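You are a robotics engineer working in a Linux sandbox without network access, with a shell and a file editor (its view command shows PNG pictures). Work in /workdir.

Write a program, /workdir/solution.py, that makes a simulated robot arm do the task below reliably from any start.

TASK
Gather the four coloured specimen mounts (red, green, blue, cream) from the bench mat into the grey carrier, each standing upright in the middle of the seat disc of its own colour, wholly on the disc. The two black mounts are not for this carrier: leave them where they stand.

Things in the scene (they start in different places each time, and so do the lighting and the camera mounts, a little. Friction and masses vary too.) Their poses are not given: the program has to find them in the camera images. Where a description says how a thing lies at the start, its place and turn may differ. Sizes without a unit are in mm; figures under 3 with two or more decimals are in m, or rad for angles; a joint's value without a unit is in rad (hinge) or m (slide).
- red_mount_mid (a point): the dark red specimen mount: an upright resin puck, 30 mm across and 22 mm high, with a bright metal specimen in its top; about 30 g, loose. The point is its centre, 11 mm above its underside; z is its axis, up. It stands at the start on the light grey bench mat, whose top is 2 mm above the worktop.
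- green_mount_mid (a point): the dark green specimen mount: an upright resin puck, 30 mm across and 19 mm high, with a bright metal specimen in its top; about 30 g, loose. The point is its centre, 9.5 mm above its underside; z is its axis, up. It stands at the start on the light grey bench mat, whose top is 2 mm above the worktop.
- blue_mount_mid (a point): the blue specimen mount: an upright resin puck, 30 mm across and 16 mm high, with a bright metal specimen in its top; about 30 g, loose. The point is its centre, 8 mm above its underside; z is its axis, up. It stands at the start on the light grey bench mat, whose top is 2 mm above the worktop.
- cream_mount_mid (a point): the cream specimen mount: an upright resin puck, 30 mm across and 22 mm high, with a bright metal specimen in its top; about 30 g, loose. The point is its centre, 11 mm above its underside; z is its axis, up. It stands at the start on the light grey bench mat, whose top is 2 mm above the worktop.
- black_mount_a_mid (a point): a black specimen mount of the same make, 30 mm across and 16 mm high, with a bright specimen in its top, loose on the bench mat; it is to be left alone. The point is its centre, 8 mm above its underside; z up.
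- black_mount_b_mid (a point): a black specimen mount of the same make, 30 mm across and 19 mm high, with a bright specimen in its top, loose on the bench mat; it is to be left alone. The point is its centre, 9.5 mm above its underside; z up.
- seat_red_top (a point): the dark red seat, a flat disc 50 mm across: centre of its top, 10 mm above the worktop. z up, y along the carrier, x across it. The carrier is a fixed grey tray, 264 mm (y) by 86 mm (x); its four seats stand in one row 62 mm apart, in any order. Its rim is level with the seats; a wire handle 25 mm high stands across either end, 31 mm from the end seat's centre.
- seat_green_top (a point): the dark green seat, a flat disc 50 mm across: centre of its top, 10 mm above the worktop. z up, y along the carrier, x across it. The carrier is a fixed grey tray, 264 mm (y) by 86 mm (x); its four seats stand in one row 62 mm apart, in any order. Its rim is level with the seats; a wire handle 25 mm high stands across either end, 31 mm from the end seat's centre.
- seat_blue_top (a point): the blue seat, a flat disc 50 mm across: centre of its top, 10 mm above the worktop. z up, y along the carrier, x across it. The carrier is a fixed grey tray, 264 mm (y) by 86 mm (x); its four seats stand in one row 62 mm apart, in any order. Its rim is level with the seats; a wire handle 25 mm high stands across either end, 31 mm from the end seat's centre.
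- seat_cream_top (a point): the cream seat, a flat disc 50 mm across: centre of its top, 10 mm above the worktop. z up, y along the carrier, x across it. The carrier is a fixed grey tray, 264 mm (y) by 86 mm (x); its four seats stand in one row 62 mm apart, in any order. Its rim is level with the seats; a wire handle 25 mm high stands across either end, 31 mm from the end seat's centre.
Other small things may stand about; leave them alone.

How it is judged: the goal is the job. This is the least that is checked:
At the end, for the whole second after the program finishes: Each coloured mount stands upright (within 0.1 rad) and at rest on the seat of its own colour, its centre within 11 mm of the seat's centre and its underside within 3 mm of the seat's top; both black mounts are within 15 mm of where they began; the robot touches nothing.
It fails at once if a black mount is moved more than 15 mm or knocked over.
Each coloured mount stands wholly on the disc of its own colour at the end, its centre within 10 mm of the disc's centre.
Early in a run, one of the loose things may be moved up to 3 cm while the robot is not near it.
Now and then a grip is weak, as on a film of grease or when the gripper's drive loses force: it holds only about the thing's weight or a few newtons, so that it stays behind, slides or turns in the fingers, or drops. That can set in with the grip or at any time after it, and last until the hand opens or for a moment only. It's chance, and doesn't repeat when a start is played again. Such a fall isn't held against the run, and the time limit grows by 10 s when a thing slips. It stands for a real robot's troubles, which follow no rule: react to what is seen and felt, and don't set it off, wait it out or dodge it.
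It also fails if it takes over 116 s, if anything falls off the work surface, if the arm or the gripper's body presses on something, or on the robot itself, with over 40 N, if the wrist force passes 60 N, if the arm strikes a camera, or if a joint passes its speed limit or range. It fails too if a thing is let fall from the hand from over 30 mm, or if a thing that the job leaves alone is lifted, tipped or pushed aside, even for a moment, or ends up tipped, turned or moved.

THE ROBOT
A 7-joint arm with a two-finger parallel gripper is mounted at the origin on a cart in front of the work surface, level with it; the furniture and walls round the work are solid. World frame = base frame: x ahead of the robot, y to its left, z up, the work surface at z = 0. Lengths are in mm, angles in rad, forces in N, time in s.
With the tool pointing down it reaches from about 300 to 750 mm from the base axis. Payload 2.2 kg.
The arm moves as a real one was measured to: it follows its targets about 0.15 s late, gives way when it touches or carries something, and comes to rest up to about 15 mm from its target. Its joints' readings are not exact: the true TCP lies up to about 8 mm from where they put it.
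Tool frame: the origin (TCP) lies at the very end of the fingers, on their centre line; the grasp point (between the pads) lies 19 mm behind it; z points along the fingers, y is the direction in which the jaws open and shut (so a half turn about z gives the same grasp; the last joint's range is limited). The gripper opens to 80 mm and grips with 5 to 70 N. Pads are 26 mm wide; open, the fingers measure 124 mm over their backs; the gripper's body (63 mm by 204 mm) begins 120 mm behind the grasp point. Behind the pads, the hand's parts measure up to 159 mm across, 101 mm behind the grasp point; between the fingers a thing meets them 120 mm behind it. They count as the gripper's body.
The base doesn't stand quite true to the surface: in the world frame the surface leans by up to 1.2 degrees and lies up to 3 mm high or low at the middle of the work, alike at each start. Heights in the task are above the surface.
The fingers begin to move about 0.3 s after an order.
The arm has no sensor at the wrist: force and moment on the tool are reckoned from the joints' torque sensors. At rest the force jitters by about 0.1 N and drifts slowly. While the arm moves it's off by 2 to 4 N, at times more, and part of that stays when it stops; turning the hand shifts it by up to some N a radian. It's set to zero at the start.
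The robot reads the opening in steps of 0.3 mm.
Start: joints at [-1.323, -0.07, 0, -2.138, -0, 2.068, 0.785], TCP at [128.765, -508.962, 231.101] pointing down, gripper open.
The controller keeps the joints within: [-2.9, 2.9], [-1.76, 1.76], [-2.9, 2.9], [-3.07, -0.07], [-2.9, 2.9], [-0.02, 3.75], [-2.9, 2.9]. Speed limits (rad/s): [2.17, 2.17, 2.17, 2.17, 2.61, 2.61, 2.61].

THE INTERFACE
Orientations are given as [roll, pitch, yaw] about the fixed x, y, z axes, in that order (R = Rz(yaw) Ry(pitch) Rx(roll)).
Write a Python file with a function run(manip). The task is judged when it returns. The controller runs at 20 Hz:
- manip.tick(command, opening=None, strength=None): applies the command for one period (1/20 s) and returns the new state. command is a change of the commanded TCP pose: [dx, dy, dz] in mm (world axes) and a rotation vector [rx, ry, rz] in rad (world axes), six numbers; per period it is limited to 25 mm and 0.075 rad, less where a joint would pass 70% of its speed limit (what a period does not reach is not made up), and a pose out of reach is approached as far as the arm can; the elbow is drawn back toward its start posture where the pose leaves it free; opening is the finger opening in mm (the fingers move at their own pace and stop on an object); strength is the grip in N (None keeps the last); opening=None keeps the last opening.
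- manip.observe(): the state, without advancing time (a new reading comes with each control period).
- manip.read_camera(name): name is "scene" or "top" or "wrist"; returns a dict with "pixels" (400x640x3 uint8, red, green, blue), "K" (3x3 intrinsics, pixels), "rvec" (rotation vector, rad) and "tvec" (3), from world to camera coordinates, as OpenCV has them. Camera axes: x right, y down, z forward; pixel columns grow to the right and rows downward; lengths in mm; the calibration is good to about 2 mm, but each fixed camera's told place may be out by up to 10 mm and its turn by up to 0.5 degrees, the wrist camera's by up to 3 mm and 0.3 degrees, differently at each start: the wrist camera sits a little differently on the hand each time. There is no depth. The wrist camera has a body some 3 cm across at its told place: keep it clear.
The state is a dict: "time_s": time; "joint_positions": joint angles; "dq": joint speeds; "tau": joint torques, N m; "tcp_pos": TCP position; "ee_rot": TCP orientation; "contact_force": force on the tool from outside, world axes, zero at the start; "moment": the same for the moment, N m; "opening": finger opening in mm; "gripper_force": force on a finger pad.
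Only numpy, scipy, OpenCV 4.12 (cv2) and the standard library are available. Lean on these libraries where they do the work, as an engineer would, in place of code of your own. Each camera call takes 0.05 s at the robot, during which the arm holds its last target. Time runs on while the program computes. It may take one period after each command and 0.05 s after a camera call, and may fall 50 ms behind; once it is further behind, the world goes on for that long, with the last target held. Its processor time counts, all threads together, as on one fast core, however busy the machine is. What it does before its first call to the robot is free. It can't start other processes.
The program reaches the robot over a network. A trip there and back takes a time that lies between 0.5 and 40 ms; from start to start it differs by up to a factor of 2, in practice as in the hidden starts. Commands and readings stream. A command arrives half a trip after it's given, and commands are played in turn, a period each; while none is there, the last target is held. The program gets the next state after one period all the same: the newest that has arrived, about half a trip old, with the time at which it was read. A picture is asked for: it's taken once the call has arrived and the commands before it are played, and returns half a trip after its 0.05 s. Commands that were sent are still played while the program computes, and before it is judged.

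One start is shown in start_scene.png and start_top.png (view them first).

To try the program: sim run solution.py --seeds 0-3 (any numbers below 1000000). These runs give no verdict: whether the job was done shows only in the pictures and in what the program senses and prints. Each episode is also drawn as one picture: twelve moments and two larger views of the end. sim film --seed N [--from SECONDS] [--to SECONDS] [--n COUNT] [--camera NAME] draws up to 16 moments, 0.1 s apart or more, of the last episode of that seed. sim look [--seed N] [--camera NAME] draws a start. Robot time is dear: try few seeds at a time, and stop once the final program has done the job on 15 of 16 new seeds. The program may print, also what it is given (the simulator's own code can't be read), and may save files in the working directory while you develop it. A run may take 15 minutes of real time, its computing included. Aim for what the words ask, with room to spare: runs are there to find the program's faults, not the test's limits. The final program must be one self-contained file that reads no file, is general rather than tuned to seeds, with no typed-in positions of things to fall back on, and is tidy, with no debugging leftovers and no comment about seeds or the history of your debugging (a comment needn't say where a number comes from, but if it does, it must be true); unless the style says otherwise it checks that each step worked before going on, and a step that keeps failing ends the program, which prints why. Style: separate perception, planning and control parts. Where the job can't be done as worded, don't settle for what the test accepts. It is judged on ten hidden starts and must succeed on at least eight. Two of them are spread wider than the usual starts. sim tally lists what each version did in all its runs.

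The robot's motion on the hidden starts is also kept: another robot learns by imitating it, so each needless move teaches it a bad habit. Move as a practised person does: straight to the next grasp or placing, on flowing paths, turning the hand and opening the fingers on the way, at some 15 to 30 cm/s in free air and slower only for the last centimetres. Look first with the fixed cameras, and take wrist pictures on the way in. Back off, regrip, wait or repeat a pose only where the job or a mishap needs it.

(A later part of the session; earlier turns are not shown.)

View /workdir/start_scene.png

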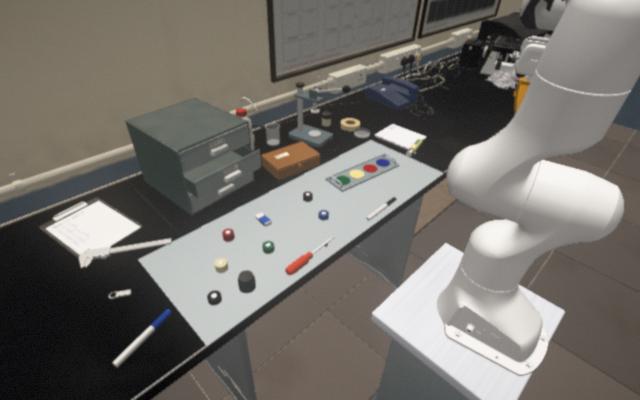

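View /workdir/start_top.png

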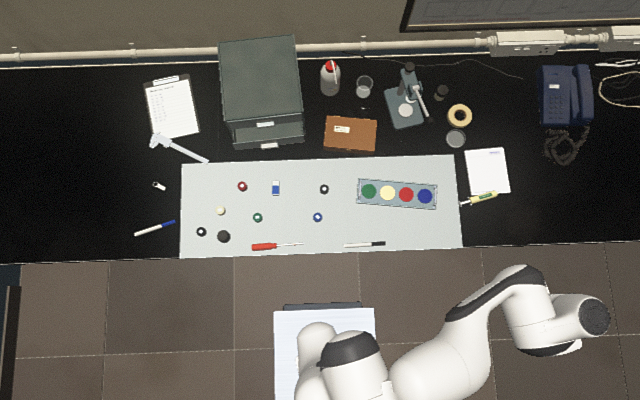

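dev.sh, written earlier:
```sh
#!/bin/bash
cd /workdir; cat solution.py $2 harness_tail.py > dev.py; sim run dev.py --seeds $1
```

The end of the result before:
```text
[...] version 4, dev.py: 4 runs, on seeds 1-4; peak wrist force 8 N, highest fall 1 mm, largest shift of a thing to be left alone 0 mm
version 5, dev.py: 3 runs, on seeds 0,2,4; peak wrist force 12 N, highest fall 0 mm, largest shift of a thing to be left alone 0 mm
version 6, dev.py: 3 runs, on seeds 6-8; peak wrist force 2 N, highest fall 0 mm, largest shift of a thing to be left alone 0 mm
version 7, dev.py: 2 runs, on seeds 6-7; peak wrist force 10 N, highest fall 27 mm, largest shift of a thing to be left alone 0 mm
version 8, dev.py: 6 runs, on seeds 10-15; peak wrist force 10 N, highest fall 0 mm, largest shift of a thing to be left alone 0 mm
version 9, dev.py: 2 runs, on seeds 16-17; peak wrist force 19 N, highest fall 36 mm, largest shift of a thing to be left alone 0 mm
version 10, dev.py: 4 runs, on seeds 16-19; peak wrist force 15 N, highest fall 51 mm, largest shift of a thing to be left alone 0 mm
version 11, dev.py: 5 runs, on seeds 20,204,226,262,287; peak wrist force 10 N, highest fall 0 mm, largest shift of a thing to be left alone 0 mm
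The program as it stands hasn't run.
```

```bash
cd /workdir && sed -n '/def withdraw/,$p' solution.py
```

```bash
cd /workdir && cat trace.py fall_tail.py > fall.py; ./dev.sh 17,21 fall.py 2>&1 | sed 's/np.float64//g; s/array//g' | grep -v "shift" | cut -c1-170
```

```text
    def withdraw(self):
        """Lift the hand clear. After a mishap near the carrier, check every mount again."""
        arm = self.arm
        ground, stance = np.r_[arm.reference[:2], SEAT_Z + self.shift[2]], Stance(*arm.attitude, WIDE)
        arm.hover(ground, 70.0, stance)
        if self.unchecked:
            colour, self.unchecked = self.unchecked, None
            self.check_seated(self.look(), colour)
        if self.carrier_disturbed:
            view = self.look_from_above(self.layout.middle + self.shift, 120.0)
            for colour in HEIGHT:
                self.check_seated(view, colour)

    # ---- putting things right ----

    def recover(self, mishap):
        colour = mishap.colour
        self.mishaps[colour] += 1
        if self.mishaps[colour] > MAX_MISHAPS:
            raise TaskError(f"{mishap}, after {MAX_MISHAPS} tries to put it right")
        print(f"{mishap}; looking for it")
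        self.held, self.arm.jaws = None, WIDE
        mount = self.search(colour, mishap.place)
        self.carrier_disturbed |= any(np.linalg.norm(self.seat(c) - place) < 120
                                      for c in self.seated for place in (mishap.place, mount.foot))
        if colour in self.pending:
            self.pending.remove(colour)
        offset = mount.foot - self.seat(colour)
        if mount.axis[2] < 0.5 or np.linalg.norm(offset[:2]) > SEAT_TOLERANCE - 2 or abs(offset[2]) > 6:
            self.strays[colour] = mount
            self.pending.insert(0, colour)

    def look_from_above(self, ground, height, yaw=None):
        """A picture with a place in the open part of the view, ahead of the fingertips."""
        yaw = bearing(ground) if yaw is None else yaw
        below = ground - 35 * heading(yaw)
        below[0] = min(below[0], self.layout.far_edge + self.shift[0] - 80)
        self.arm.hover(below, height, Stance(yaw, 0.0, WIDE))
        return self.look()

    def search(self, colour, place):
        """Find a mount, at rest, with its axis pointing the way its specimen faces."""
        for spot, height in plan_search(self.layout, place):
            own_yaw = self.arm.attitude[0] if self.arm.distance(spot) < 150 else None
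            mount = see_stray(self.look_from_above(spot, height, own_yaw), colour, spot)
            for _ in range(6):
                if mount is None:
                    break
                if mount.axis[2] > 0.5:
                    return self.on_its_support(mount)
                before, mount = mount, see_stray(self.look_at_end(mount), colour, np.r_[mount.centre[:2], spot[2]])
                if mount and mount.lying == before.lying and np.linalg.norm((mount.centre - before.centre)[:2]) < 5:
                    return self.on_its_support(mount)
        raise TaskError(f"the {colour} mount cannot be found")

    def on_its_support(self, mount):
        """On the carrier, the carrier's level tells a mount's height better than its outline does."""
        if not self.layout.on_carrier(mount.centre - self.shift):
            return mount
        ray = mount.centre - self.last_view.centre
        return replace(mount, centre=mount.centre + ray * (SEAT_Z + self.shift[2] - 1 - mount.foot[2]) / ray[2])

    def look_at_end(self, mount):
        """A close picture in which one end of the mount shows."""
        yaw = self.arm.attitude[0]
        if mount.lying:
            yaws = bearing(mount.axis) + np.pi * np.arange(-2, 3)
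            yaw = yaws[np.argmin(np.abs(wrist_twist(yaws, mount.centre) - 0.5))]
        self.arm.hover(mount.foot + 15 * heading(yaw) * mount.lying, 65.0, Stance(yaw, 0.0, WIDE))
        return self.look()

    def stand_up(self, colour, mount):
        tries = 0
        while mount.axis[2] < 0.5:
            if tries == MAX_MISHAPS:
                raise TaskError(f"the {colour} mount cannot be stood upright")
            mount, tries = self.tip_over(colour, mount), tries + 1
        return mount

    def tip_over(self, colour, mount):
        """Turn a toppled mount a quarter toward upright, by leaning the hand as it sets it down."""
        self.pick_up(colour, mount, lambda site: (plan_toppled_grasp(self.arm.twist, site, mount), None))
        lean = TIPPING_LEANS[0] if mount.lying and self.held.axis[0] > 0 else TIPPING_LEANS[1]
        spot, stance = plan_tipping(self.layout, mount.foot - self.shift, lean)
        self.set_down(colour, stance, spot + self.shift)
        return self.search(colour, spot + self.shift)


def run(manip):
    try:
        Job(manip).run()
    except TaskError as error:
        print("Stopped:", error)
```

```text
seed 17: ran (52.76 s, 0.44 s of it while the program computed)
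  peaks (forces smoothed over 0.04 s; joint_speed as a share of its limit): {'wrist_N': 7.83, 'joint_speed': 0.72}
  printed:
        plan_stances 0.17 (-0.35 0.0 47) (-1.48 0.0 47) clear 47 11
        see_standing 2.63 ('cream', 111, '[423.42  80.95  -1.49] ax s0.92')
        see_standing 3.09 ('cream', 28, '[423.51  81.13   0.41] ax s0.85')
        grasp 4.25 [-1.67  0.   -3.72] [ 1.65 -0.12 -0.75]
    cream mount: it slipped from the fingers; looking for it
        see_specimen 7.22 ('cream', ([-20.39, -21.31,   0.  ]))
        see_again 7.22 [ 457.99 -120.58    1.66] ax[ 0.05 -0.02  1.  ] s0.96
        see_stray 7.22 [ 457.99 -120.58    1.66] ax[ 0.05 -0.02  1.  ] s0.96
        plan_stances 7.22 (-1.31 0.0 47) (-1.48 0.0 47) clear 15 11
        see_again 7.33 [ 459.87 -121.18   11.58] ax[ 0.35 -0.06  0.94] s0.83
        see_again 7.79 [ 460.25 -121.32   13.04] ax[ 0.28 -0.26  0.92] s0.81
        grasp 9.00 [-0.87  0.   -1.73] [ 2.11 -0.35  1.23]
        touch 10.22 [ 0.81 -0.31  5.73] ref -3.8 F 10.9
        plan_stances 10.27 (-0.70 0.0 47) (-0.96 0.0 47) clear 15 21
        see_specimen 10.77 ('cream', ([ 6.31, -0.21,  0.  ]))
        see_standing 11.72 ('red', 14, '[552.31  44.69   5.14] ax s0.94')
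        grasp 12.88 [-1.28  0.   -1.38] [ 1.33 -0.37  1.6 ]
    red mount: it slipped from the fingers; looking for it
        see_specimen 15.49 ('red', None)
        specimen_direction 15.49 [ 0.6  -0.8   0.01]
        see_stray 15.49 [615.09 -75.6    8.84] ax[ 0.6  -0.8   0.01] s1.00
        see_specimen 16.73 ('red', None)
        specimen_direction 16.73 [ 0.59 -0.81  0.  ]
        see_stray 16.73 [617.14 -76.02   7.79] ax[ 0.59 -0.81  0.  ] s1.00
        see_again 16.96 [617.18 -76.19   7.99] ax[ 0.6 -0.8  0. ] s1.00
        grasp 18.17 [-1.32  0.   -4.31] [ 1.41 -0.53  2.66]
        plan_tipping 18.17 (([512.,  96.,   2.]), '(1.57 0.9 47)')
        touch 21.97 [ 44.42 264.42  -8.15] ref 2.6 F 6.8
        see_specimen 24.02 ('red', ([ 5.15, -3.27,  0.  ]))
        see_again 24.02 [530.51  82.11   6.75] ax[-0.02  0.01  1.  ] s1.00
        see_stray 24.02 [530.51  82.11   6.75] ax[-0.02  0.01  1.  ] s1.00
        plan_stances 24.02 (0.87 0.0 47) (-0.00 0.0 47) clear 37 15
        see_again 24.12 [530.59  82.23   6.8 ] ax[-0.02  0.01  1.  ] s1.00
        grasp 25.78 [-2.2  -0.   -3.12] [ 3.06  0.05 -0.18]
        touch 28.51 [ 2.37 -0.18 -1.64] ref -6.5 F 6.9
        plan_stances 28.96 (0.52 0.0 47) (-0.52 0.0 47) clear 36 13
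        see_specimen 29.41 ('red', ([ 3.85, -0.44,  0.  ]))
        see_standing 30.92 ('blue', 119, '[551.89 304.52   4.34] ax s1.00')
        see_standing 31.48 ('blue', 28, '[552.61 305.32   8.3 ] ax s1.00')
        grasp 32.74 [ 0.03 -0.   -0.44] [ 0.69 -1.44  1.59]
    blue mount: it slipped from the fingers; looking for it
        see_specimen 36.82 ('blue', ([ -6.23, -14.77,   0.  ]))
        see_again 36.82 [ 471.18 -203.86   14.65] ax[0.01 0.   1.  ] s1.00
        see_stray 36.82 [ 471.18 -203.86   14.65] ax[0.01 0.   1.  ] s1.00
        plan_stances 36.82 (-1.92 0.0 47) (-1.57 0.0 47) clear 2 34
        see_again 36.92 [ 471.17 -203.83   15.1 ] ax[ 0.01 -0.    1.  ] s1.00
        grasp 39.18 [ 0.53  0.   -3.14] [ 1.8  -0.12 -1.21]
        touch 40.85 [ 1.84 -0.24 -0.39] ref -5.9 F 6.6
        plan_stances 41.30 (-0.52 0.2 47) (-1.48 0.2 47) clear 50 11
        see_specimen 41.75 ('blue', ([2.38, 2.26, 0.  ]))
        see_standing 43.36 ('green', 10, '[615.2   46.49   6.22] ax s1.00')
        grasp 44.58 [-5.98  0.   -0.99] [ 3.78 -0.91  0.42]
        touch 47.63 [ 2.11 -0.59 -0.45] ref -6.8 F 4.5
        see_specimen 48.78 ('green', ([2.64, 1.38, 0.  ]))
        see_specimen 50.54 ('red', ([3.73, 2.29, 0.  ]))
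        see_specimen 50.54 ('green', ([2.27, 0.61, 0.  ]))
        see_specimen 50.54 ('blue', ([1.86, 2.  , 0.  ]))
        see_specimen 50.54 ('cream', ([ 5.76, -0.49,  0.  ]))
    log 52692
seed 21: ran (81.59 s, 1.33 s of it while the program computed)
  peaks (forces smoothed over 0.04 s; joint_speed as a share of its limit): {'wrist_N': 15.24, 'joint_speed': 0.72}
  printed:
        plan_stances 0.17 (0.52 0.0 47) (-0.52 0.0 47) clear 35 50
        see_standing 3.52 ('blue', 115, '[406.27 334.12   2.08] ax s1.00')
        see_standing 3.93 ('blue', 25, '[406.73 335.3    3.31] ax s1.00')
        grasp 5.14 [-3.   -0.   -3.57] [ 3.27  0.25 -1.62]
    blue mount: it slipped from the fingers; looking for it
        see_specimen 9.32 ('blue', ([ 16.98, -19.39,   0.  ]))
        see_again 9.32 [ 562.51 -192.61   15.8 ] ax[-0.02  0.01  1.  ] s1.00
        see_stray 9.32 [ 562.51 -192.61   15.8 ] ax[-0.02  0.01  1.  ] s1.00
        plan_stances 9.32 (-0.61 0.0 47) (-0.61 0.0 47) clear 50 50
        see_again 9.43 [ 562.38 -192.52   15.54] ax[-0.02  0.01  1.  ] s1.00
        see_again 9.95 [ 562.84 -193.11   16.29] ax[-0. -0.  1.] s0.96
        grasp 11.17 [-1.1   0.   -0.39] [1.47 0.21 1.59]
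        touch 12.70 [ 0.05  0.16 -0.15] ref -6.5 F 7.5
        plan_stances 13.15 (-0.09 0.0 47) (-0.52 0.0 47) clear 19 13
        see_specimen 13.60 ('blue', ([ 0.82, -0.44,  0.  ]))
        see_standing 14.91 ('red', 17, '[494.07  86.33   4.75] ax s0.88')
        grasp 16.12 [-2.67  0.   -3.08] [ 2.61 -0.01 -0.13]
    red mount: it slipped from the fingers; looking for it
        see_specimen 18.68 ('red', None)
        specimen_direction 18.68 [-0.04 -0.01 -1.  ]
        see_stray 18.68 [452.64 -59.63   6.37] ax[-0.04 -0.01 -1.  ] s0.85
        see_specimen 19.68 ('red', None)
        specimen_direction 19.68 [-0.02  0.01 -1.  ]
        see_stray 19.68 [451.91 -60.8    6.2 ] ax[-0.02  0.01 -1.  ] s1.00
        see_again 19.93 [451.86 -60.78   6.13] ax[-0.02  0.01 -1.  ] s1.00
        grasp 22.35 [-6.45 -0.    0.22] [-1.26  0.39  2.15]
        plan_tipping 22.35 (([448., -90.,   2.]), '(1.57 -0.8 47)')
        touch 27.10 [-117.28   19.57  -12.47] ref -6.7 F 4.0
        see_specimen 29.95 ('red', None)
        specimen_direction 29.95 [-0.07 -1.    0.01]
        see_stray 29.95 [ 437.71 -110.9     1.85] ax[-0.07 -1.    0.01] s1.00
        see_specimen 30.75 ('red', None)
        specimen_direction 30.75 [-0.07 -1.    0.03]
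        see_stray 30.75 [ 437.41 -110.06    2.13] ax[-0.07 -1.    0.03] s1.00
        see_again 30.99 [ 437.45 -109.94    2.48] ax[-0.08 -1.    0.03] s1.00
        grasp 32.21 [ 0.91 -0.   -6.1 ] [ 1.04 -1.29  0.94]
        plan_tipping 32.21 (([448., -96.,   2.]), '(1.57 -0.8 47)')
        touch 34.16 [-115.28   11.65   -9.44] ref 1.1 F 8.7
        see_specimen 36.96 ('red', ([2.7 , 9.15, 0.  ]))
        see_again 36.96 [ 440.35 -101.42    1.28] ax[-0.02  0.01  1.  ] s1.00
        see_stray 36.96 [ 440.35 -101.42    1.28] ax[-0.02  0.01  1.  ] s1.00
        plan_stances 36.96 (0.70 0.0 47) (0.26 0.0 47) clear 40 13
        see_again 37.08 [ 440.32 -101.36    1.71] ax[-0.02  0.01  1.  ] s1.00
        see_again 37.44 [ 440.14 -100.97    1.74] ax[-0.02  0.01  1.  ] s1.00
        grasp 38.96 [ 1.78 -0.   -2.14] [ 0.14 -2.9   0.84]
        touch 40.73 [1.04 3.4  2.82] ref -0.5 F 28.5
        plan_stances 41.17 (1.31 0.0 47) (1.22 0.0 47) clear 25 11
        see_specimen 41.62 ('red', ([ 4.  , -0.84,  0.  ]))
        see_standing 43.38 ('green', 119, '[522.17 389.28   0.97] ax s1.00')
        see_standing 43.89 ('green', 25, '[522.05 390.12   0.67] ax s1.00')
        grasp 45.10 [-1.03 -0.   -2.5 ] [ 1.56  0.76 -0.47]
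    green mount: it slipped from the fingers; looking for it
        see_specimen 48.60 ('green', ([ -8.17, -55.67,   0.  ]))
        see_again 48.60 None
        specimen_direction 48.60 [-0.15 -0.08 -0.99]
        see_stray 48.60 [530.26 -94.3   11.66] ax[-0.15 -0.08 -0.99] s1.00
        see_specimen 49.47 ('green', ([19.43, 11.86,  0.  ]))
        see_again 49.47 None
        specimen_direction 49.47 [-0.13 -0.02 -0.99]
        see_stray 49.47 [529.82 -95.57  11.53] ax[-0.13 -0.02 -0.99] s1.00
        see_again 49.72 [529.64 -95.79  10.74] ax[-0.14 -0.01 -0.99] s0.98
        grasp 52.03 [-9.37  0.   -2.  ] [-2.57  1.66  1.15]
        plan_tipping 52.03 (([452., -92.,   2.]), '(1.57 -0.8 47)')
        touch 54.53 [-125.17  -45.89   -7.09] ref 0.4 F 17.8
        see_specimen 57.38 ('green', None)
        specimen_direction 57.38 [-0.11 -0.99  0.01]
        see_stray 57.38 [ 441.19 -111.79    1.81] ax[-0.11 -0.99  0.01] s1.00
        see_specimen 58.17 ('green', None)
        specimen_direction 58.17 [-0.11 -0.99  0.02]
        see_stray 58.17 [ 440.92 -111.33    1.29] ax[-0.11 -0.99  0.02] s1.00
        see_again 58.44 [ 440.92 -111.25    1.51] ax[-0.12 -0.99  0.02] s1.00
        grasp 59.71 [ 0.75 -0.   -6.48] [ 0.7  -0.93  0.51]
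        plan_tipping 59.71 (([452., -98.,   2.]), '(1.57 -0.8 47)')
        touch 61.91 [-123.46  -50.93   -5.48] ref -4.2 F 4.6
        see_specimen 64.71 ('green', ([-1.35,  8.65,  0.  ]))
        see_again 64.71 [ 440.43 -103.01    1.25] ax[-0.02  0.01  1.  ] s1.00
        see_stray 64.71 [ 440.43 -103.01    1.25] ax[-0.02  0.01  1.  ] s1.00
        plan_stances 64.71 (1.05 0.0 47) (1.22 0.0 47) clear 38 11
        see_again 64.82 [ 440.35 -103.1     0.96] ax[-0.02  0.01  1.  ] s1.00
        see_again 65.17 [ 440.24 -102.67    1.57] ax[-0.02  0.01  1.  ] s1.00
        grasp 66.53 [ 2.4  -0.   -0.91] [-0.15 -2.68  1.05]
        touch 68.40 [0.66 2.47 1.  ] ref -0.3 F 6.2
        plan_stances 68.85 (1.75 0.0 47) (1.22 0.0 47) clear 50 11
        see_specimen 69.30 ('green', ([ 4.27, -3.33,  0.  ]))
        see_standing 70.57 ('cream', 117, '[506.13 317.98   1.44] ax s0.94')
        see_standing 71.08 ('cream', 27, '[505.94 319.25   1.61] ax s1.00')
        grasp 72.30 [ 0.56 -0.   -1.72] [ 2.14 -0.15  1.23]
        touch 76.08 [2.08 0.72 2.29] ref -7.5 F 4.1
        see_specimen 77.23 ('cream', ([ 3.5, -1.5,  0. ]))
        see_specimen 79.35 ('red', ([ 4.33, -0.57,  0.  ]))
        see_specimen 79.35 ('green', ([ 3.98, -0.81,  0.  ]))
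        see_specimen 79.35 ('blue', ([ 0.38, -1.42,  0.  ]))
        see_specimen 79.35 ('cream', ([ 3.49, -1.58,  0.  ]))
    log 80504
seed 17 drawn, picture: /workdir/pics/film_39_17.png
seed 21 drawn, picture: /workdir/pics/film_39_21.png
2 run
```

```bash
cd /workdir && sim film --seed 17 --from 7 --to 11 --n 12 --camera wrist
```

View /workdir/pics/film_39_17.png

```text
picture: /workdir/pics/part_1_17.png
```

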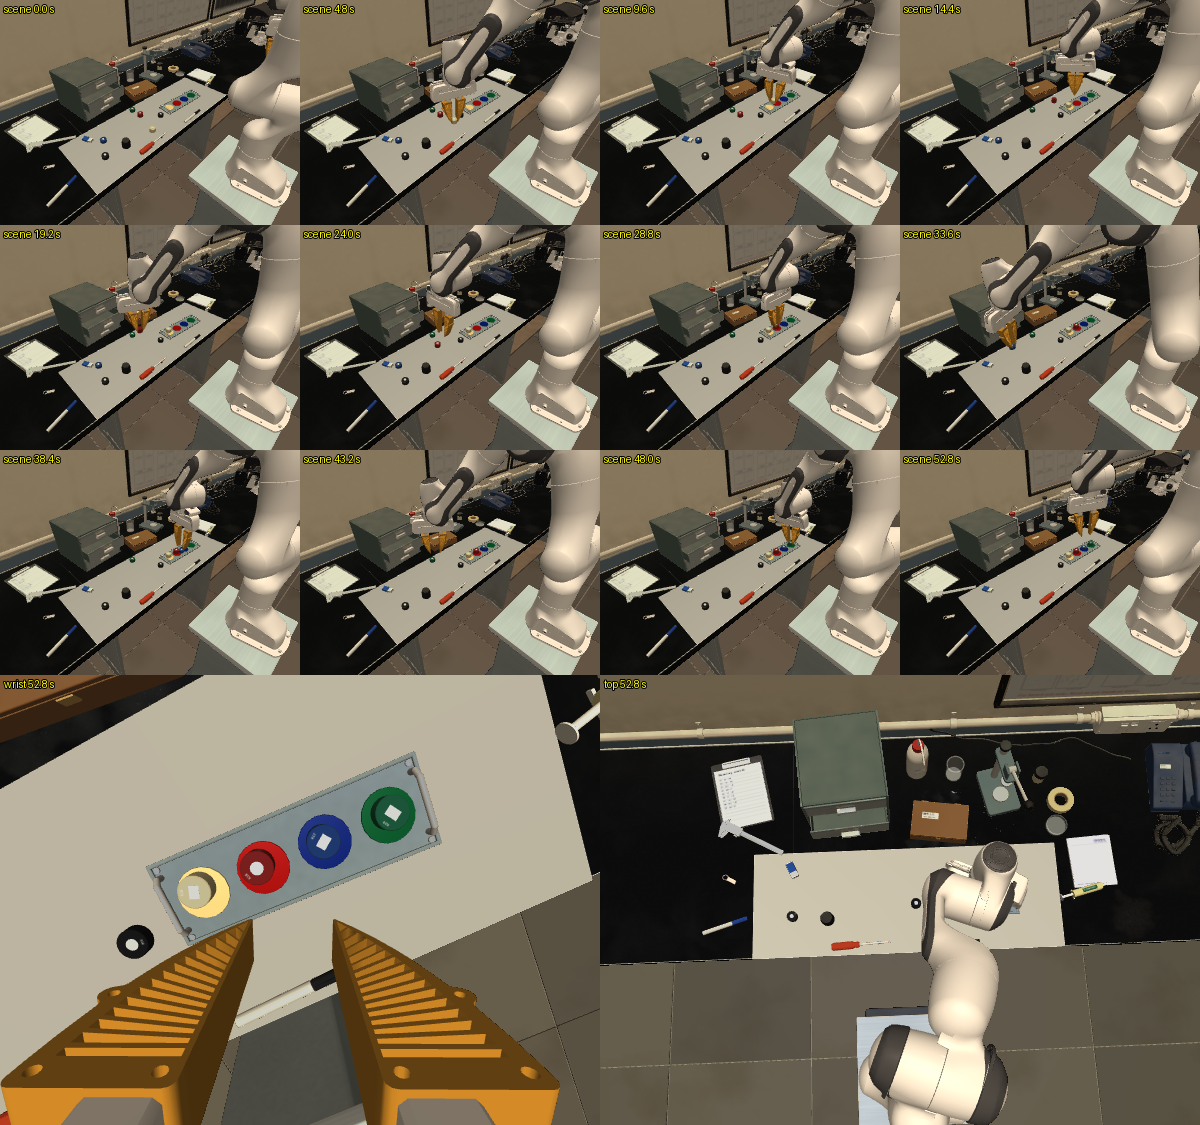

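View /workdir/pics/part_1_17.png

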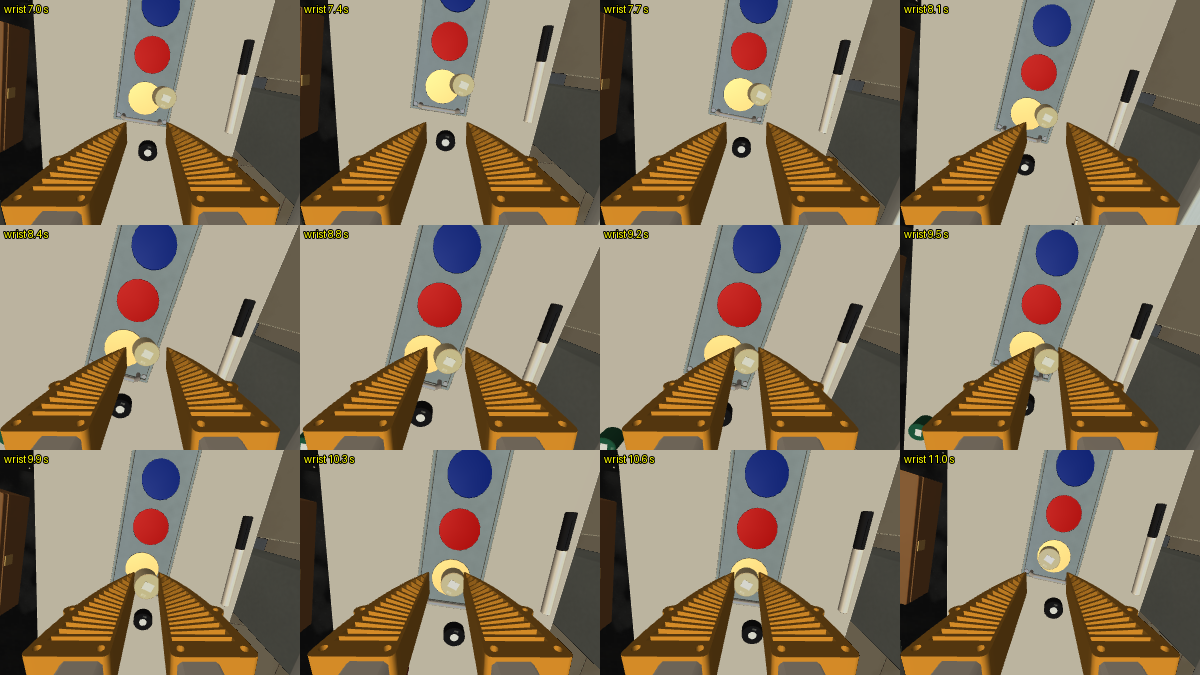

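```bash
cd /workdir && python3 -m pyflakes solution.py 2>/dev/null; sim run solution.py --seeds 1000-1003
```

```text
seed 1000: ran (28.98 s)
  peaks (forces smoothed over 0.04 s; joint_speed as a share of its limit): {'wrist_N': 11.03, 'joint_speed': 0.37}
seed 1001: ran (31.45 s)
  peaks (forces smoothed over 0.04 s; joint_speed as a share of its limit): {'wrist_N': 6.61, 'joint_speed': 0.3}
seed 1002: ran (30.74 s)
  peaks (forces smoothed over 0.04 s; joint_speed as a share of its limit): {'wrist_N': 5.87, 'joint_speed': 0.28}
seed 1003: ran (29.26 s)
  peaks (forces smoothed over 0.04 s; joint_speed as a share of its limit): {'wrist_N': 8.67, 'joint_speed': 0.37}
seed 1000 drawn, picture: /workdir/pics/film_43_1000.png
seed 1001 drawn, picture: /workdir/pics/film_43_1001.png
seed 1002 drawn, picture: /workdir/pics/film_43_1002.png
seed 1003 drawn, picture: /workdir/pics/film_43_1003.png
4 run
```

```bash
cd /workdir && cat > mont.py <<'E'
import sys,glob,cv2,numpy as np
rows=[]
for s in sys.argv[1:]:
    f=sorted(glob.glob(f'pics/film_*_{s}.png'),key=lambda p:int(p.split('_')[1]))[-1]
    im=cv2.imread(f)
    a=cv2.resize(im[:225,:300],(400,300)); b=cv2.resize(im[450:675,900:],(400,300)); c=cv2.resize(im[675:,:600],(400,300),interpolation=cv2.INTER_AREA);d=cv2.resize(im[675:,600:],(400,300),interpolation=cv2.INTER_AREA)
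    r=np.hstack([a,b,c,d]); cv2.putText(r,s,(10,290),0,.8,(0,255,255),2); rows.append(r)
cv2.imwrite('m.png',np.vstack(rows))
E
python3 mont.py 1000 1001 1002 1003
```

View /workdir/m.png

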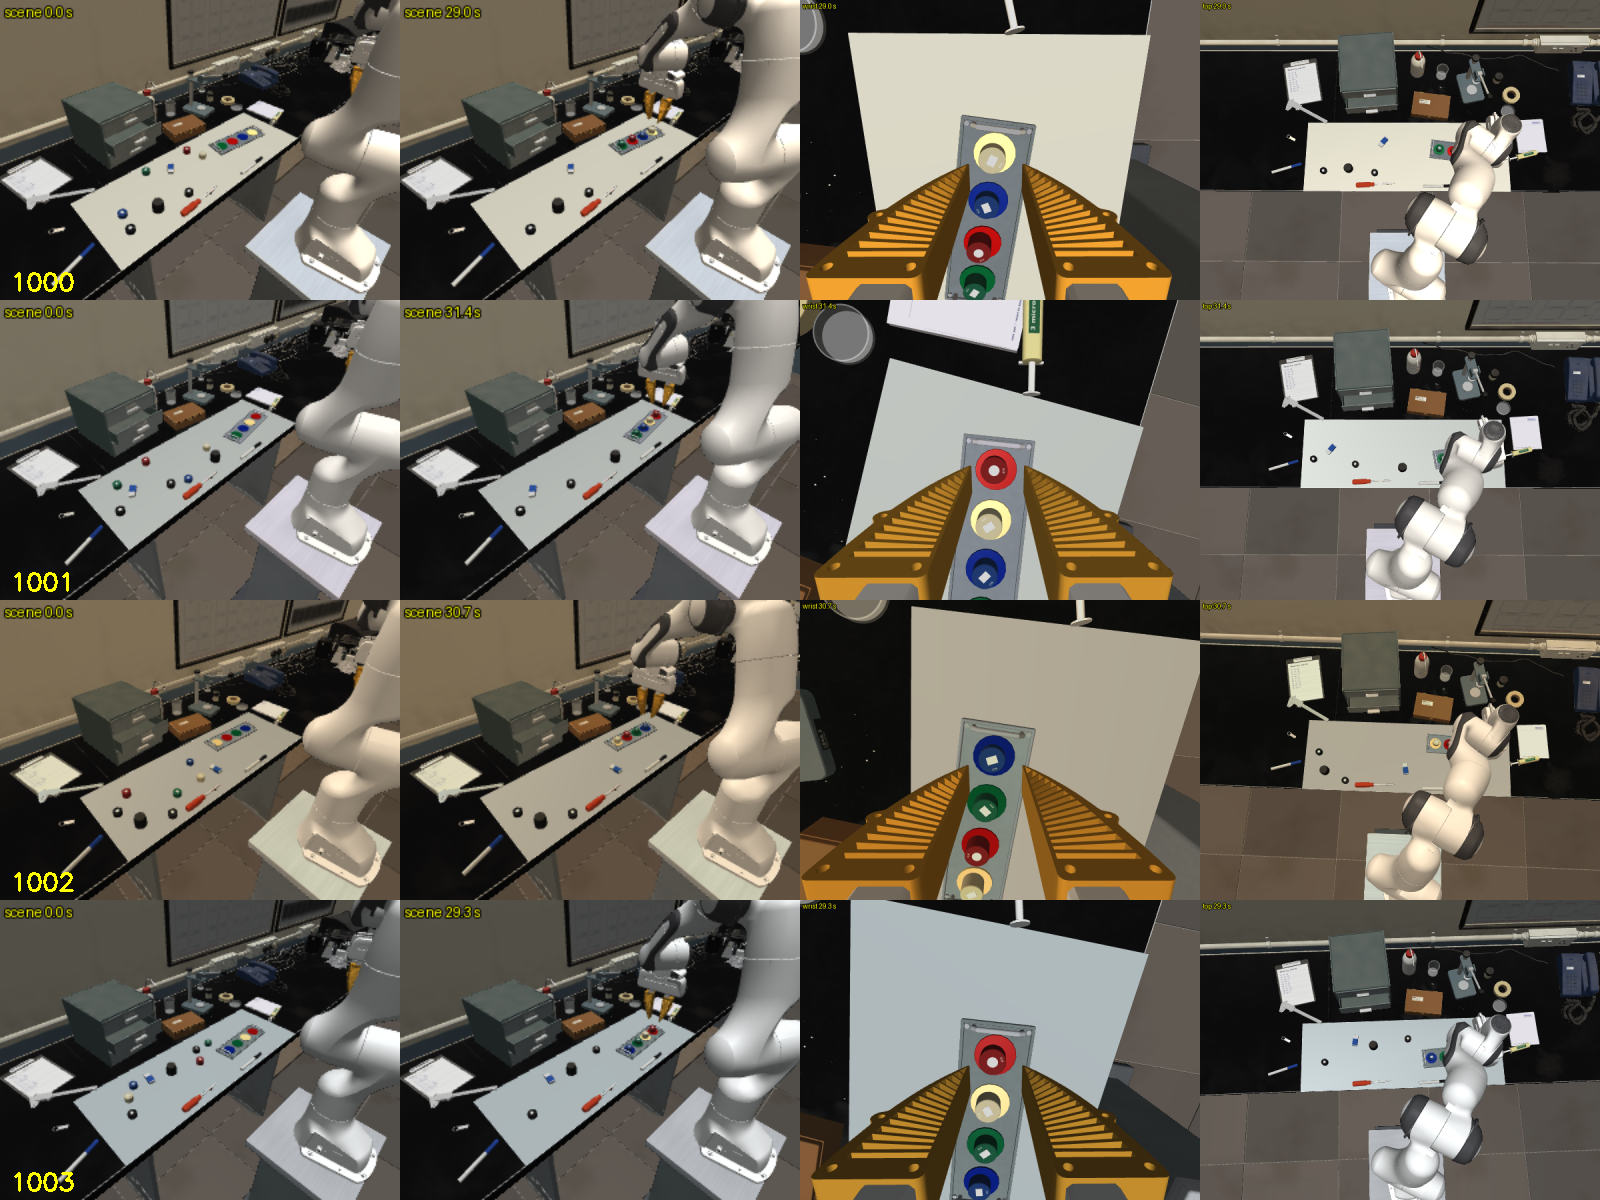

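```bash
cd /workdir && sim run solution.py --seeds 1004-1007 && python3 mont.py 1004 1005 1006 1007
```

View /workdir/m.png

```text
seed 1004: ran (29.38 s)
  peaks (forces smoothed over 0.04 s; joint_speed as a share of its limit): {'wrist_N': 9.15, 'joint_speed': 0.34}
seed 1005: ran (32.14 s)
  peaks (forces smoothed over 0.04 s; joint_speed as a share of its limit): {'wrist_N': 9.01, 'joint_speed': 0.32}
  printed:
    blue mount: it slipped from the fingers; looking for it
seed 1006: ran (27.79 s)
  peaks (forces smoothed over 0.04 s; joint_speed as a share of its limit): {'wrist_N': 5.18, 'joint_speed': 0.41}
seed 1007: ran (32.3 s)
  peaks (forces smoothed over 0.04 s; joint_speed as a share of its limit): {'wrist_N': 8.31, 'joint_speed': 0.31}
seed 1004 drawn, picture: /workdir/pics/film_47_1004.png
seed 1005 drawn, picture: /workdir/pics/film_47_1005.png
seed 1006 drawn, picture: /workdir/pics/film_47_1006.png
seed 1007 drawn, picture: /workdir/pics/film_47_1007.png
4 run
```

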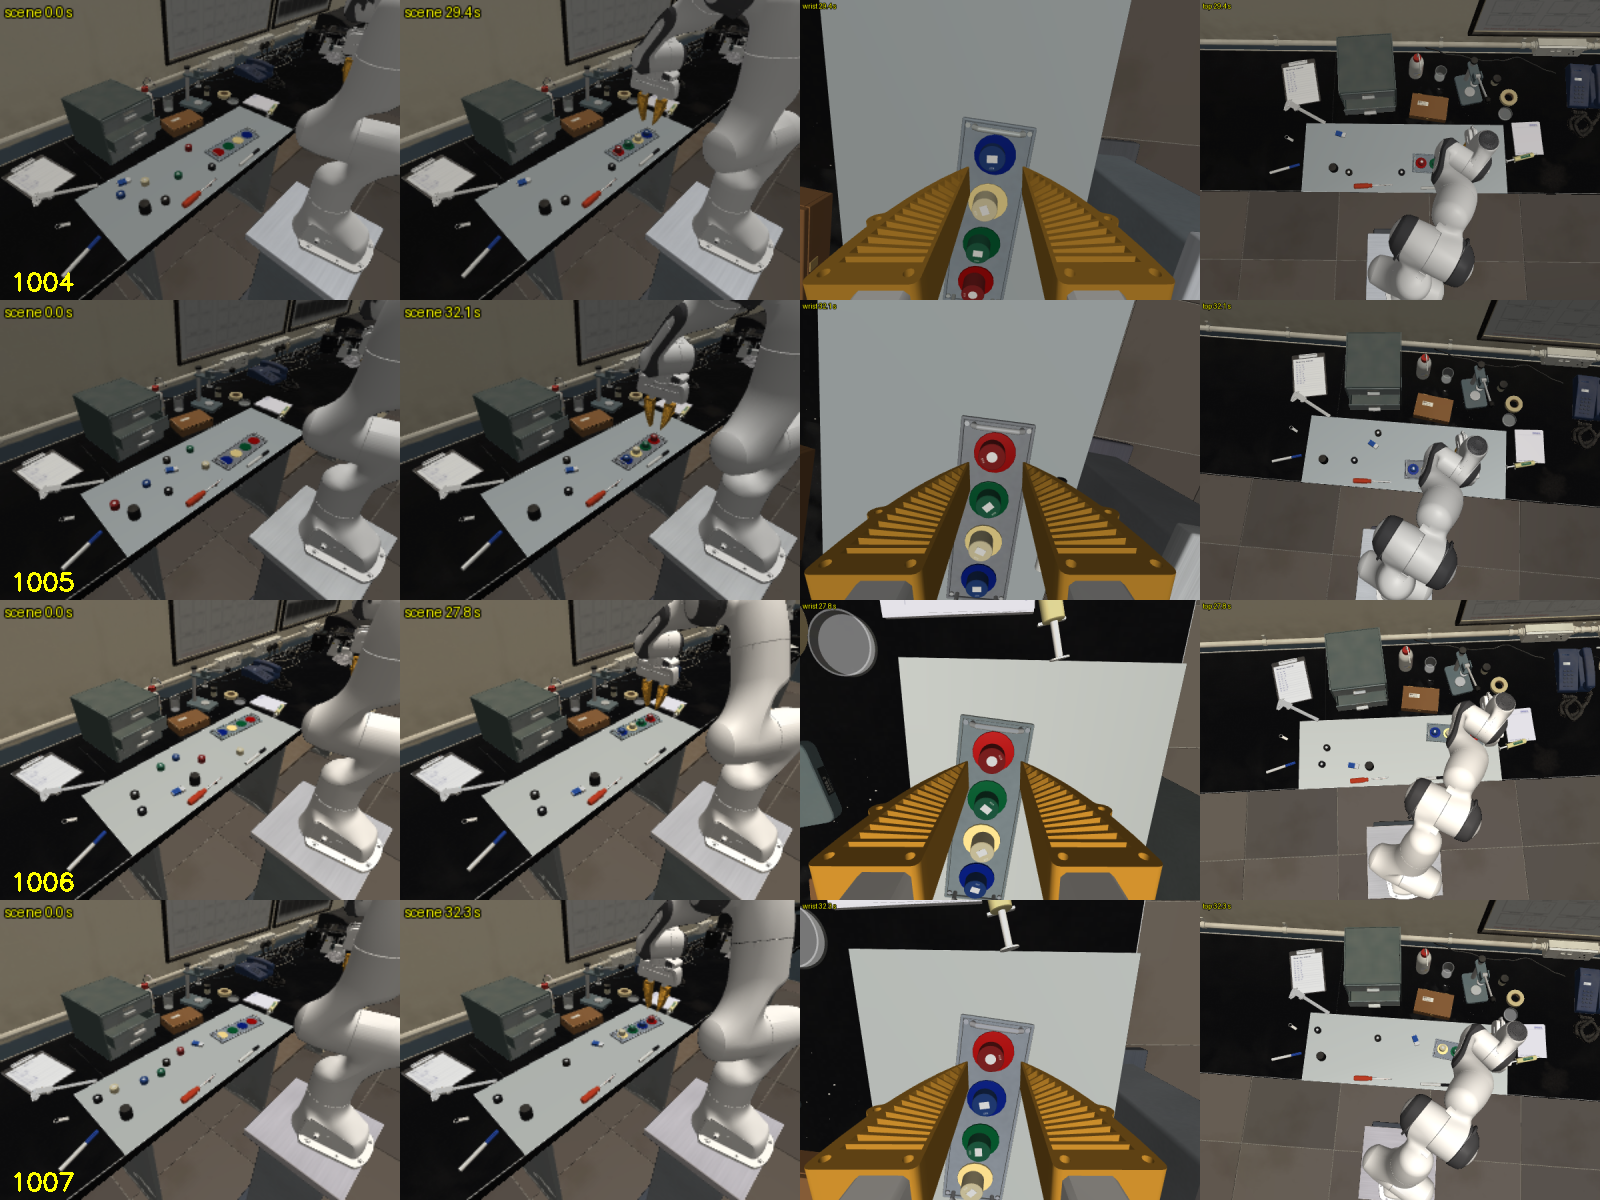

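```bash
cd /workdir && sim run solution.py --seeds 1008-1011 && python3 mont.py 1008 1009 1010 1011
```

View /workdir/m.png

```text
seed 1008: ran (32.49 s)
  peaks (forces smoothed over 0.04 s; joint_speed as a share of its limit): {'wrist_N': 6.37, 'joint_speed': 0.31}
seed 1009: ran (31.32 s)
  peaks (forces smoothed over 0.04 s; joint_speed as a share of its limit): {'wrist_N': 6.84, 'joint_speed': 0.32}
seed 1010: ran (30.52 s)
  peaks (forces smoothed over 0.04 s; joint_speed as a share of its limit): {'wrist_N': 6.49, 'joint_speed': 0.31}
seed 1011: ran (31.77 s)
  peaks (forces smoothed over 0.04 s; joint_speed as a share of its limit): {'wrist_N': 13.11, 'joint_speed': 0.28}
seed 1008 drawn, picture: /workdir/pics/film_51_1008.png
seed 1009 drawn, picture: /workdir/pics/film_51_1009.png
seed 1010 drawn, picture: /workdir/pics/film_51_1010.png
seed 1011 drawn, picture: /workdir/pics/film_51_1011.png
4 run
```

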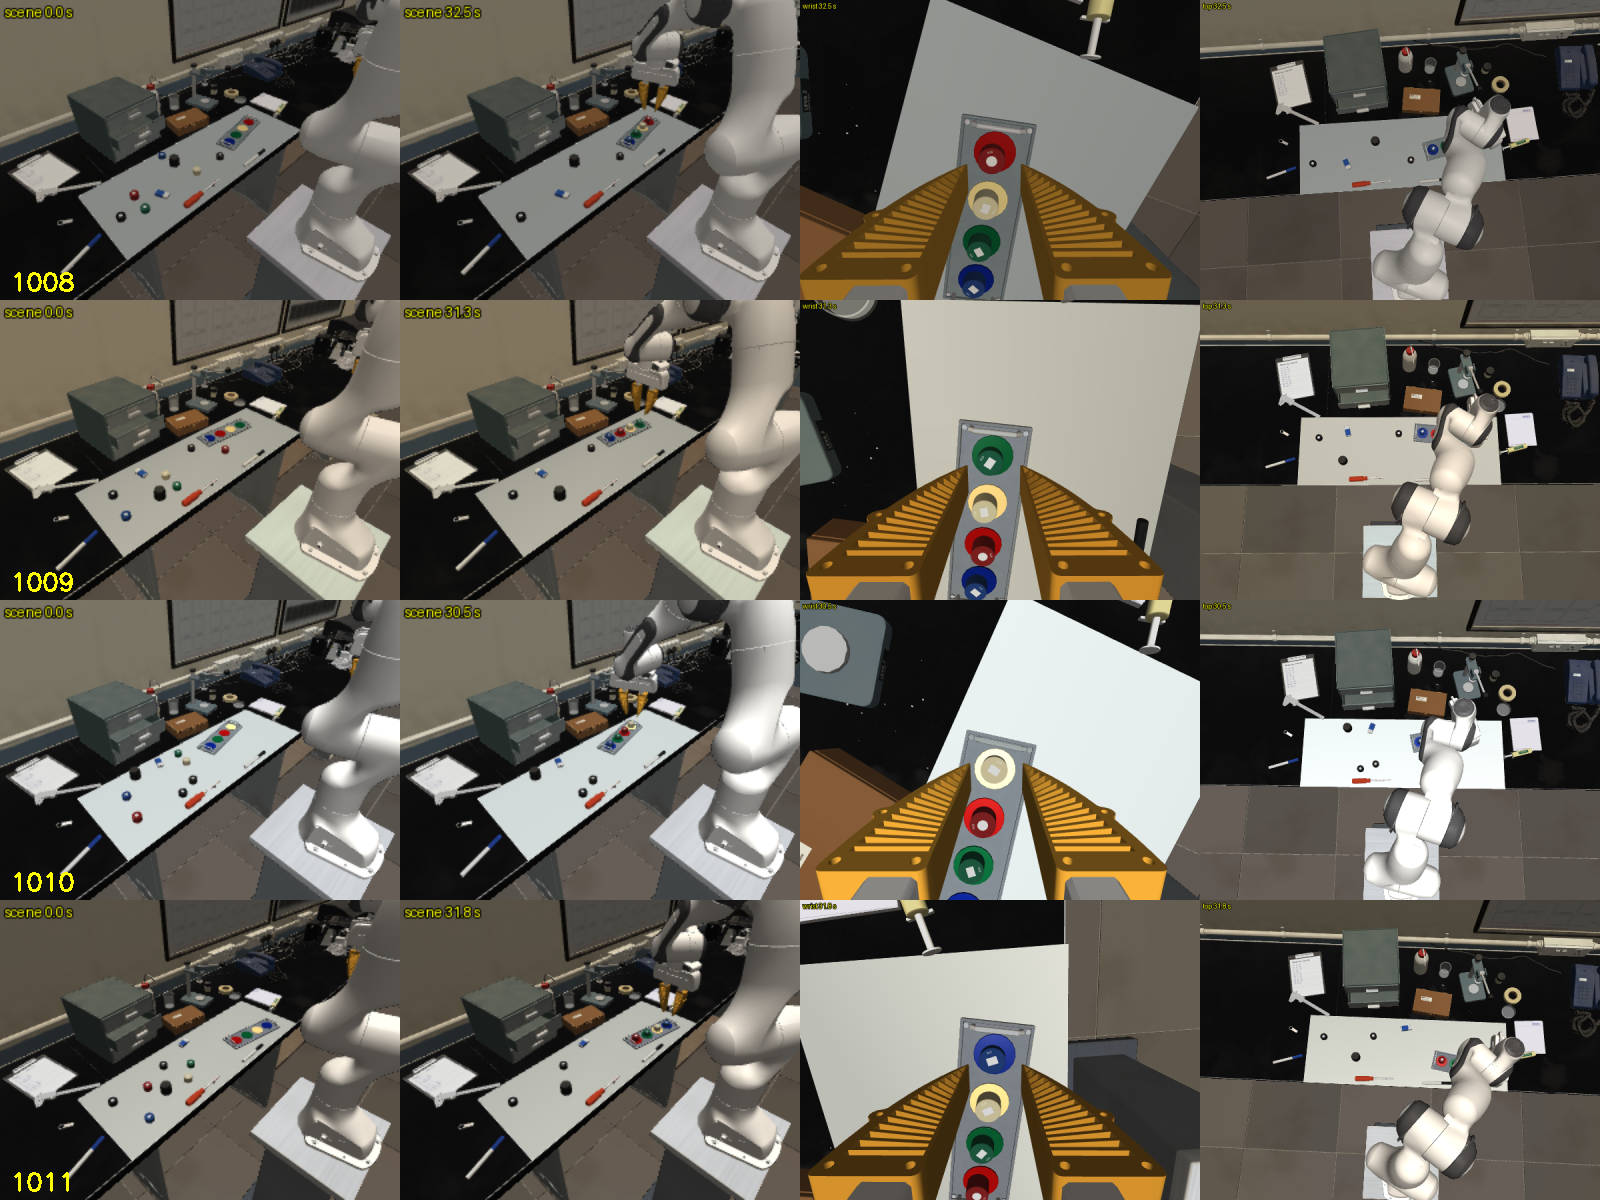

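```bash
cd /workdir && sim run solution.py --seeds 1012-1015 && python3 mont.py 1012 1013 1014 1015; sim tally | tail -4
```

View /workdir/m.png

```text
seed 1012: ran (30.22 s)
  peaks (forces smoothed over 0.04 s; joint_speed as a share of its limit): {'wrist_N': 9.21, 'joint_speed': 0.31}
seed 1013: ran (31.76 s)
  peaks (forces smoothed over 0.04 s; joint_speed as a share of its limit): {'wrist_N': 6.86, 'joint_speed': 0.35}
seed 1014: ran (28.71 s)
  peaks (forces smoothed over 0.04 s; joint_speed as a share of its limit): {'wrist_N': 6.75, 'joint_speed': 0.32}
seed 1015: ran (30.97 s)
  peaks (forces smoothed over 0.04 s; joint_speed as a share of its limit): {'wrist_N': 5.26, 'joint_speed': 0.39}
seed 1012 drawn, picture: /workdir/pics/film_55_1012.png
seed 1013 drawn, picture: /workdir/pics/film_55_1013.png
seed 1014 drawn, picture: /workdir/pics/film_55_1014.png
seed 1015 drawn, picture: /workdir/pics/film_55_1015.png
4 run
version 10, dev.py: 4 runs, on seeds 16-19; peak wrist force 15 N, highest fall 51 mm, largest shift of a thing to be left alone 0 mm
version 11, dev.py: 5 runs, on seeds 20,204,226,262,287; peak wrist force 10 N, highest fall 0 mm, largest shift of a thing to be left alone 0 mm
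version 12, dev.py: 2 runs, on seeds 17,21; peak wrist force 15 N, highest fall 46 mm, largest shift of a thing to be left alone 0 mm
version 13, solution.py as it stands: 16 runs, on seeds 1000-1015; peak wrist force 13 N, highest fall 0 mm, largest shift of a thing to be left alone 0 mm
```

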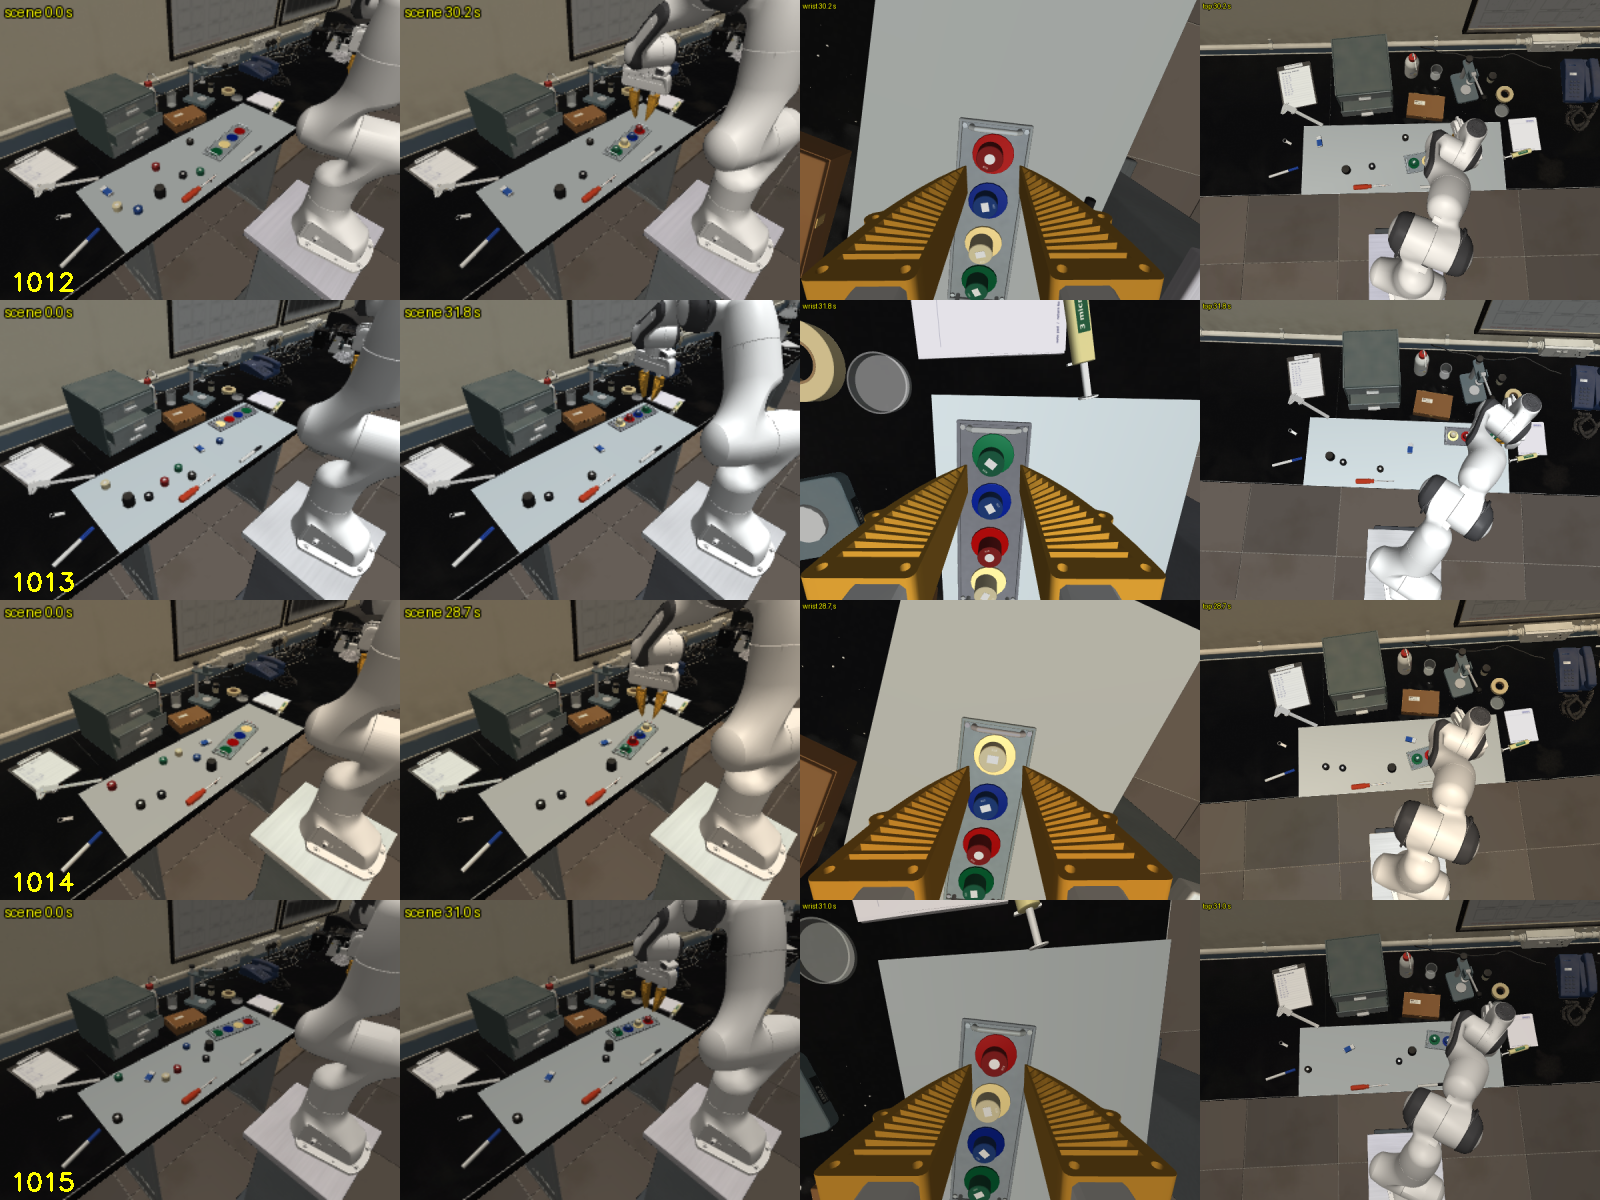

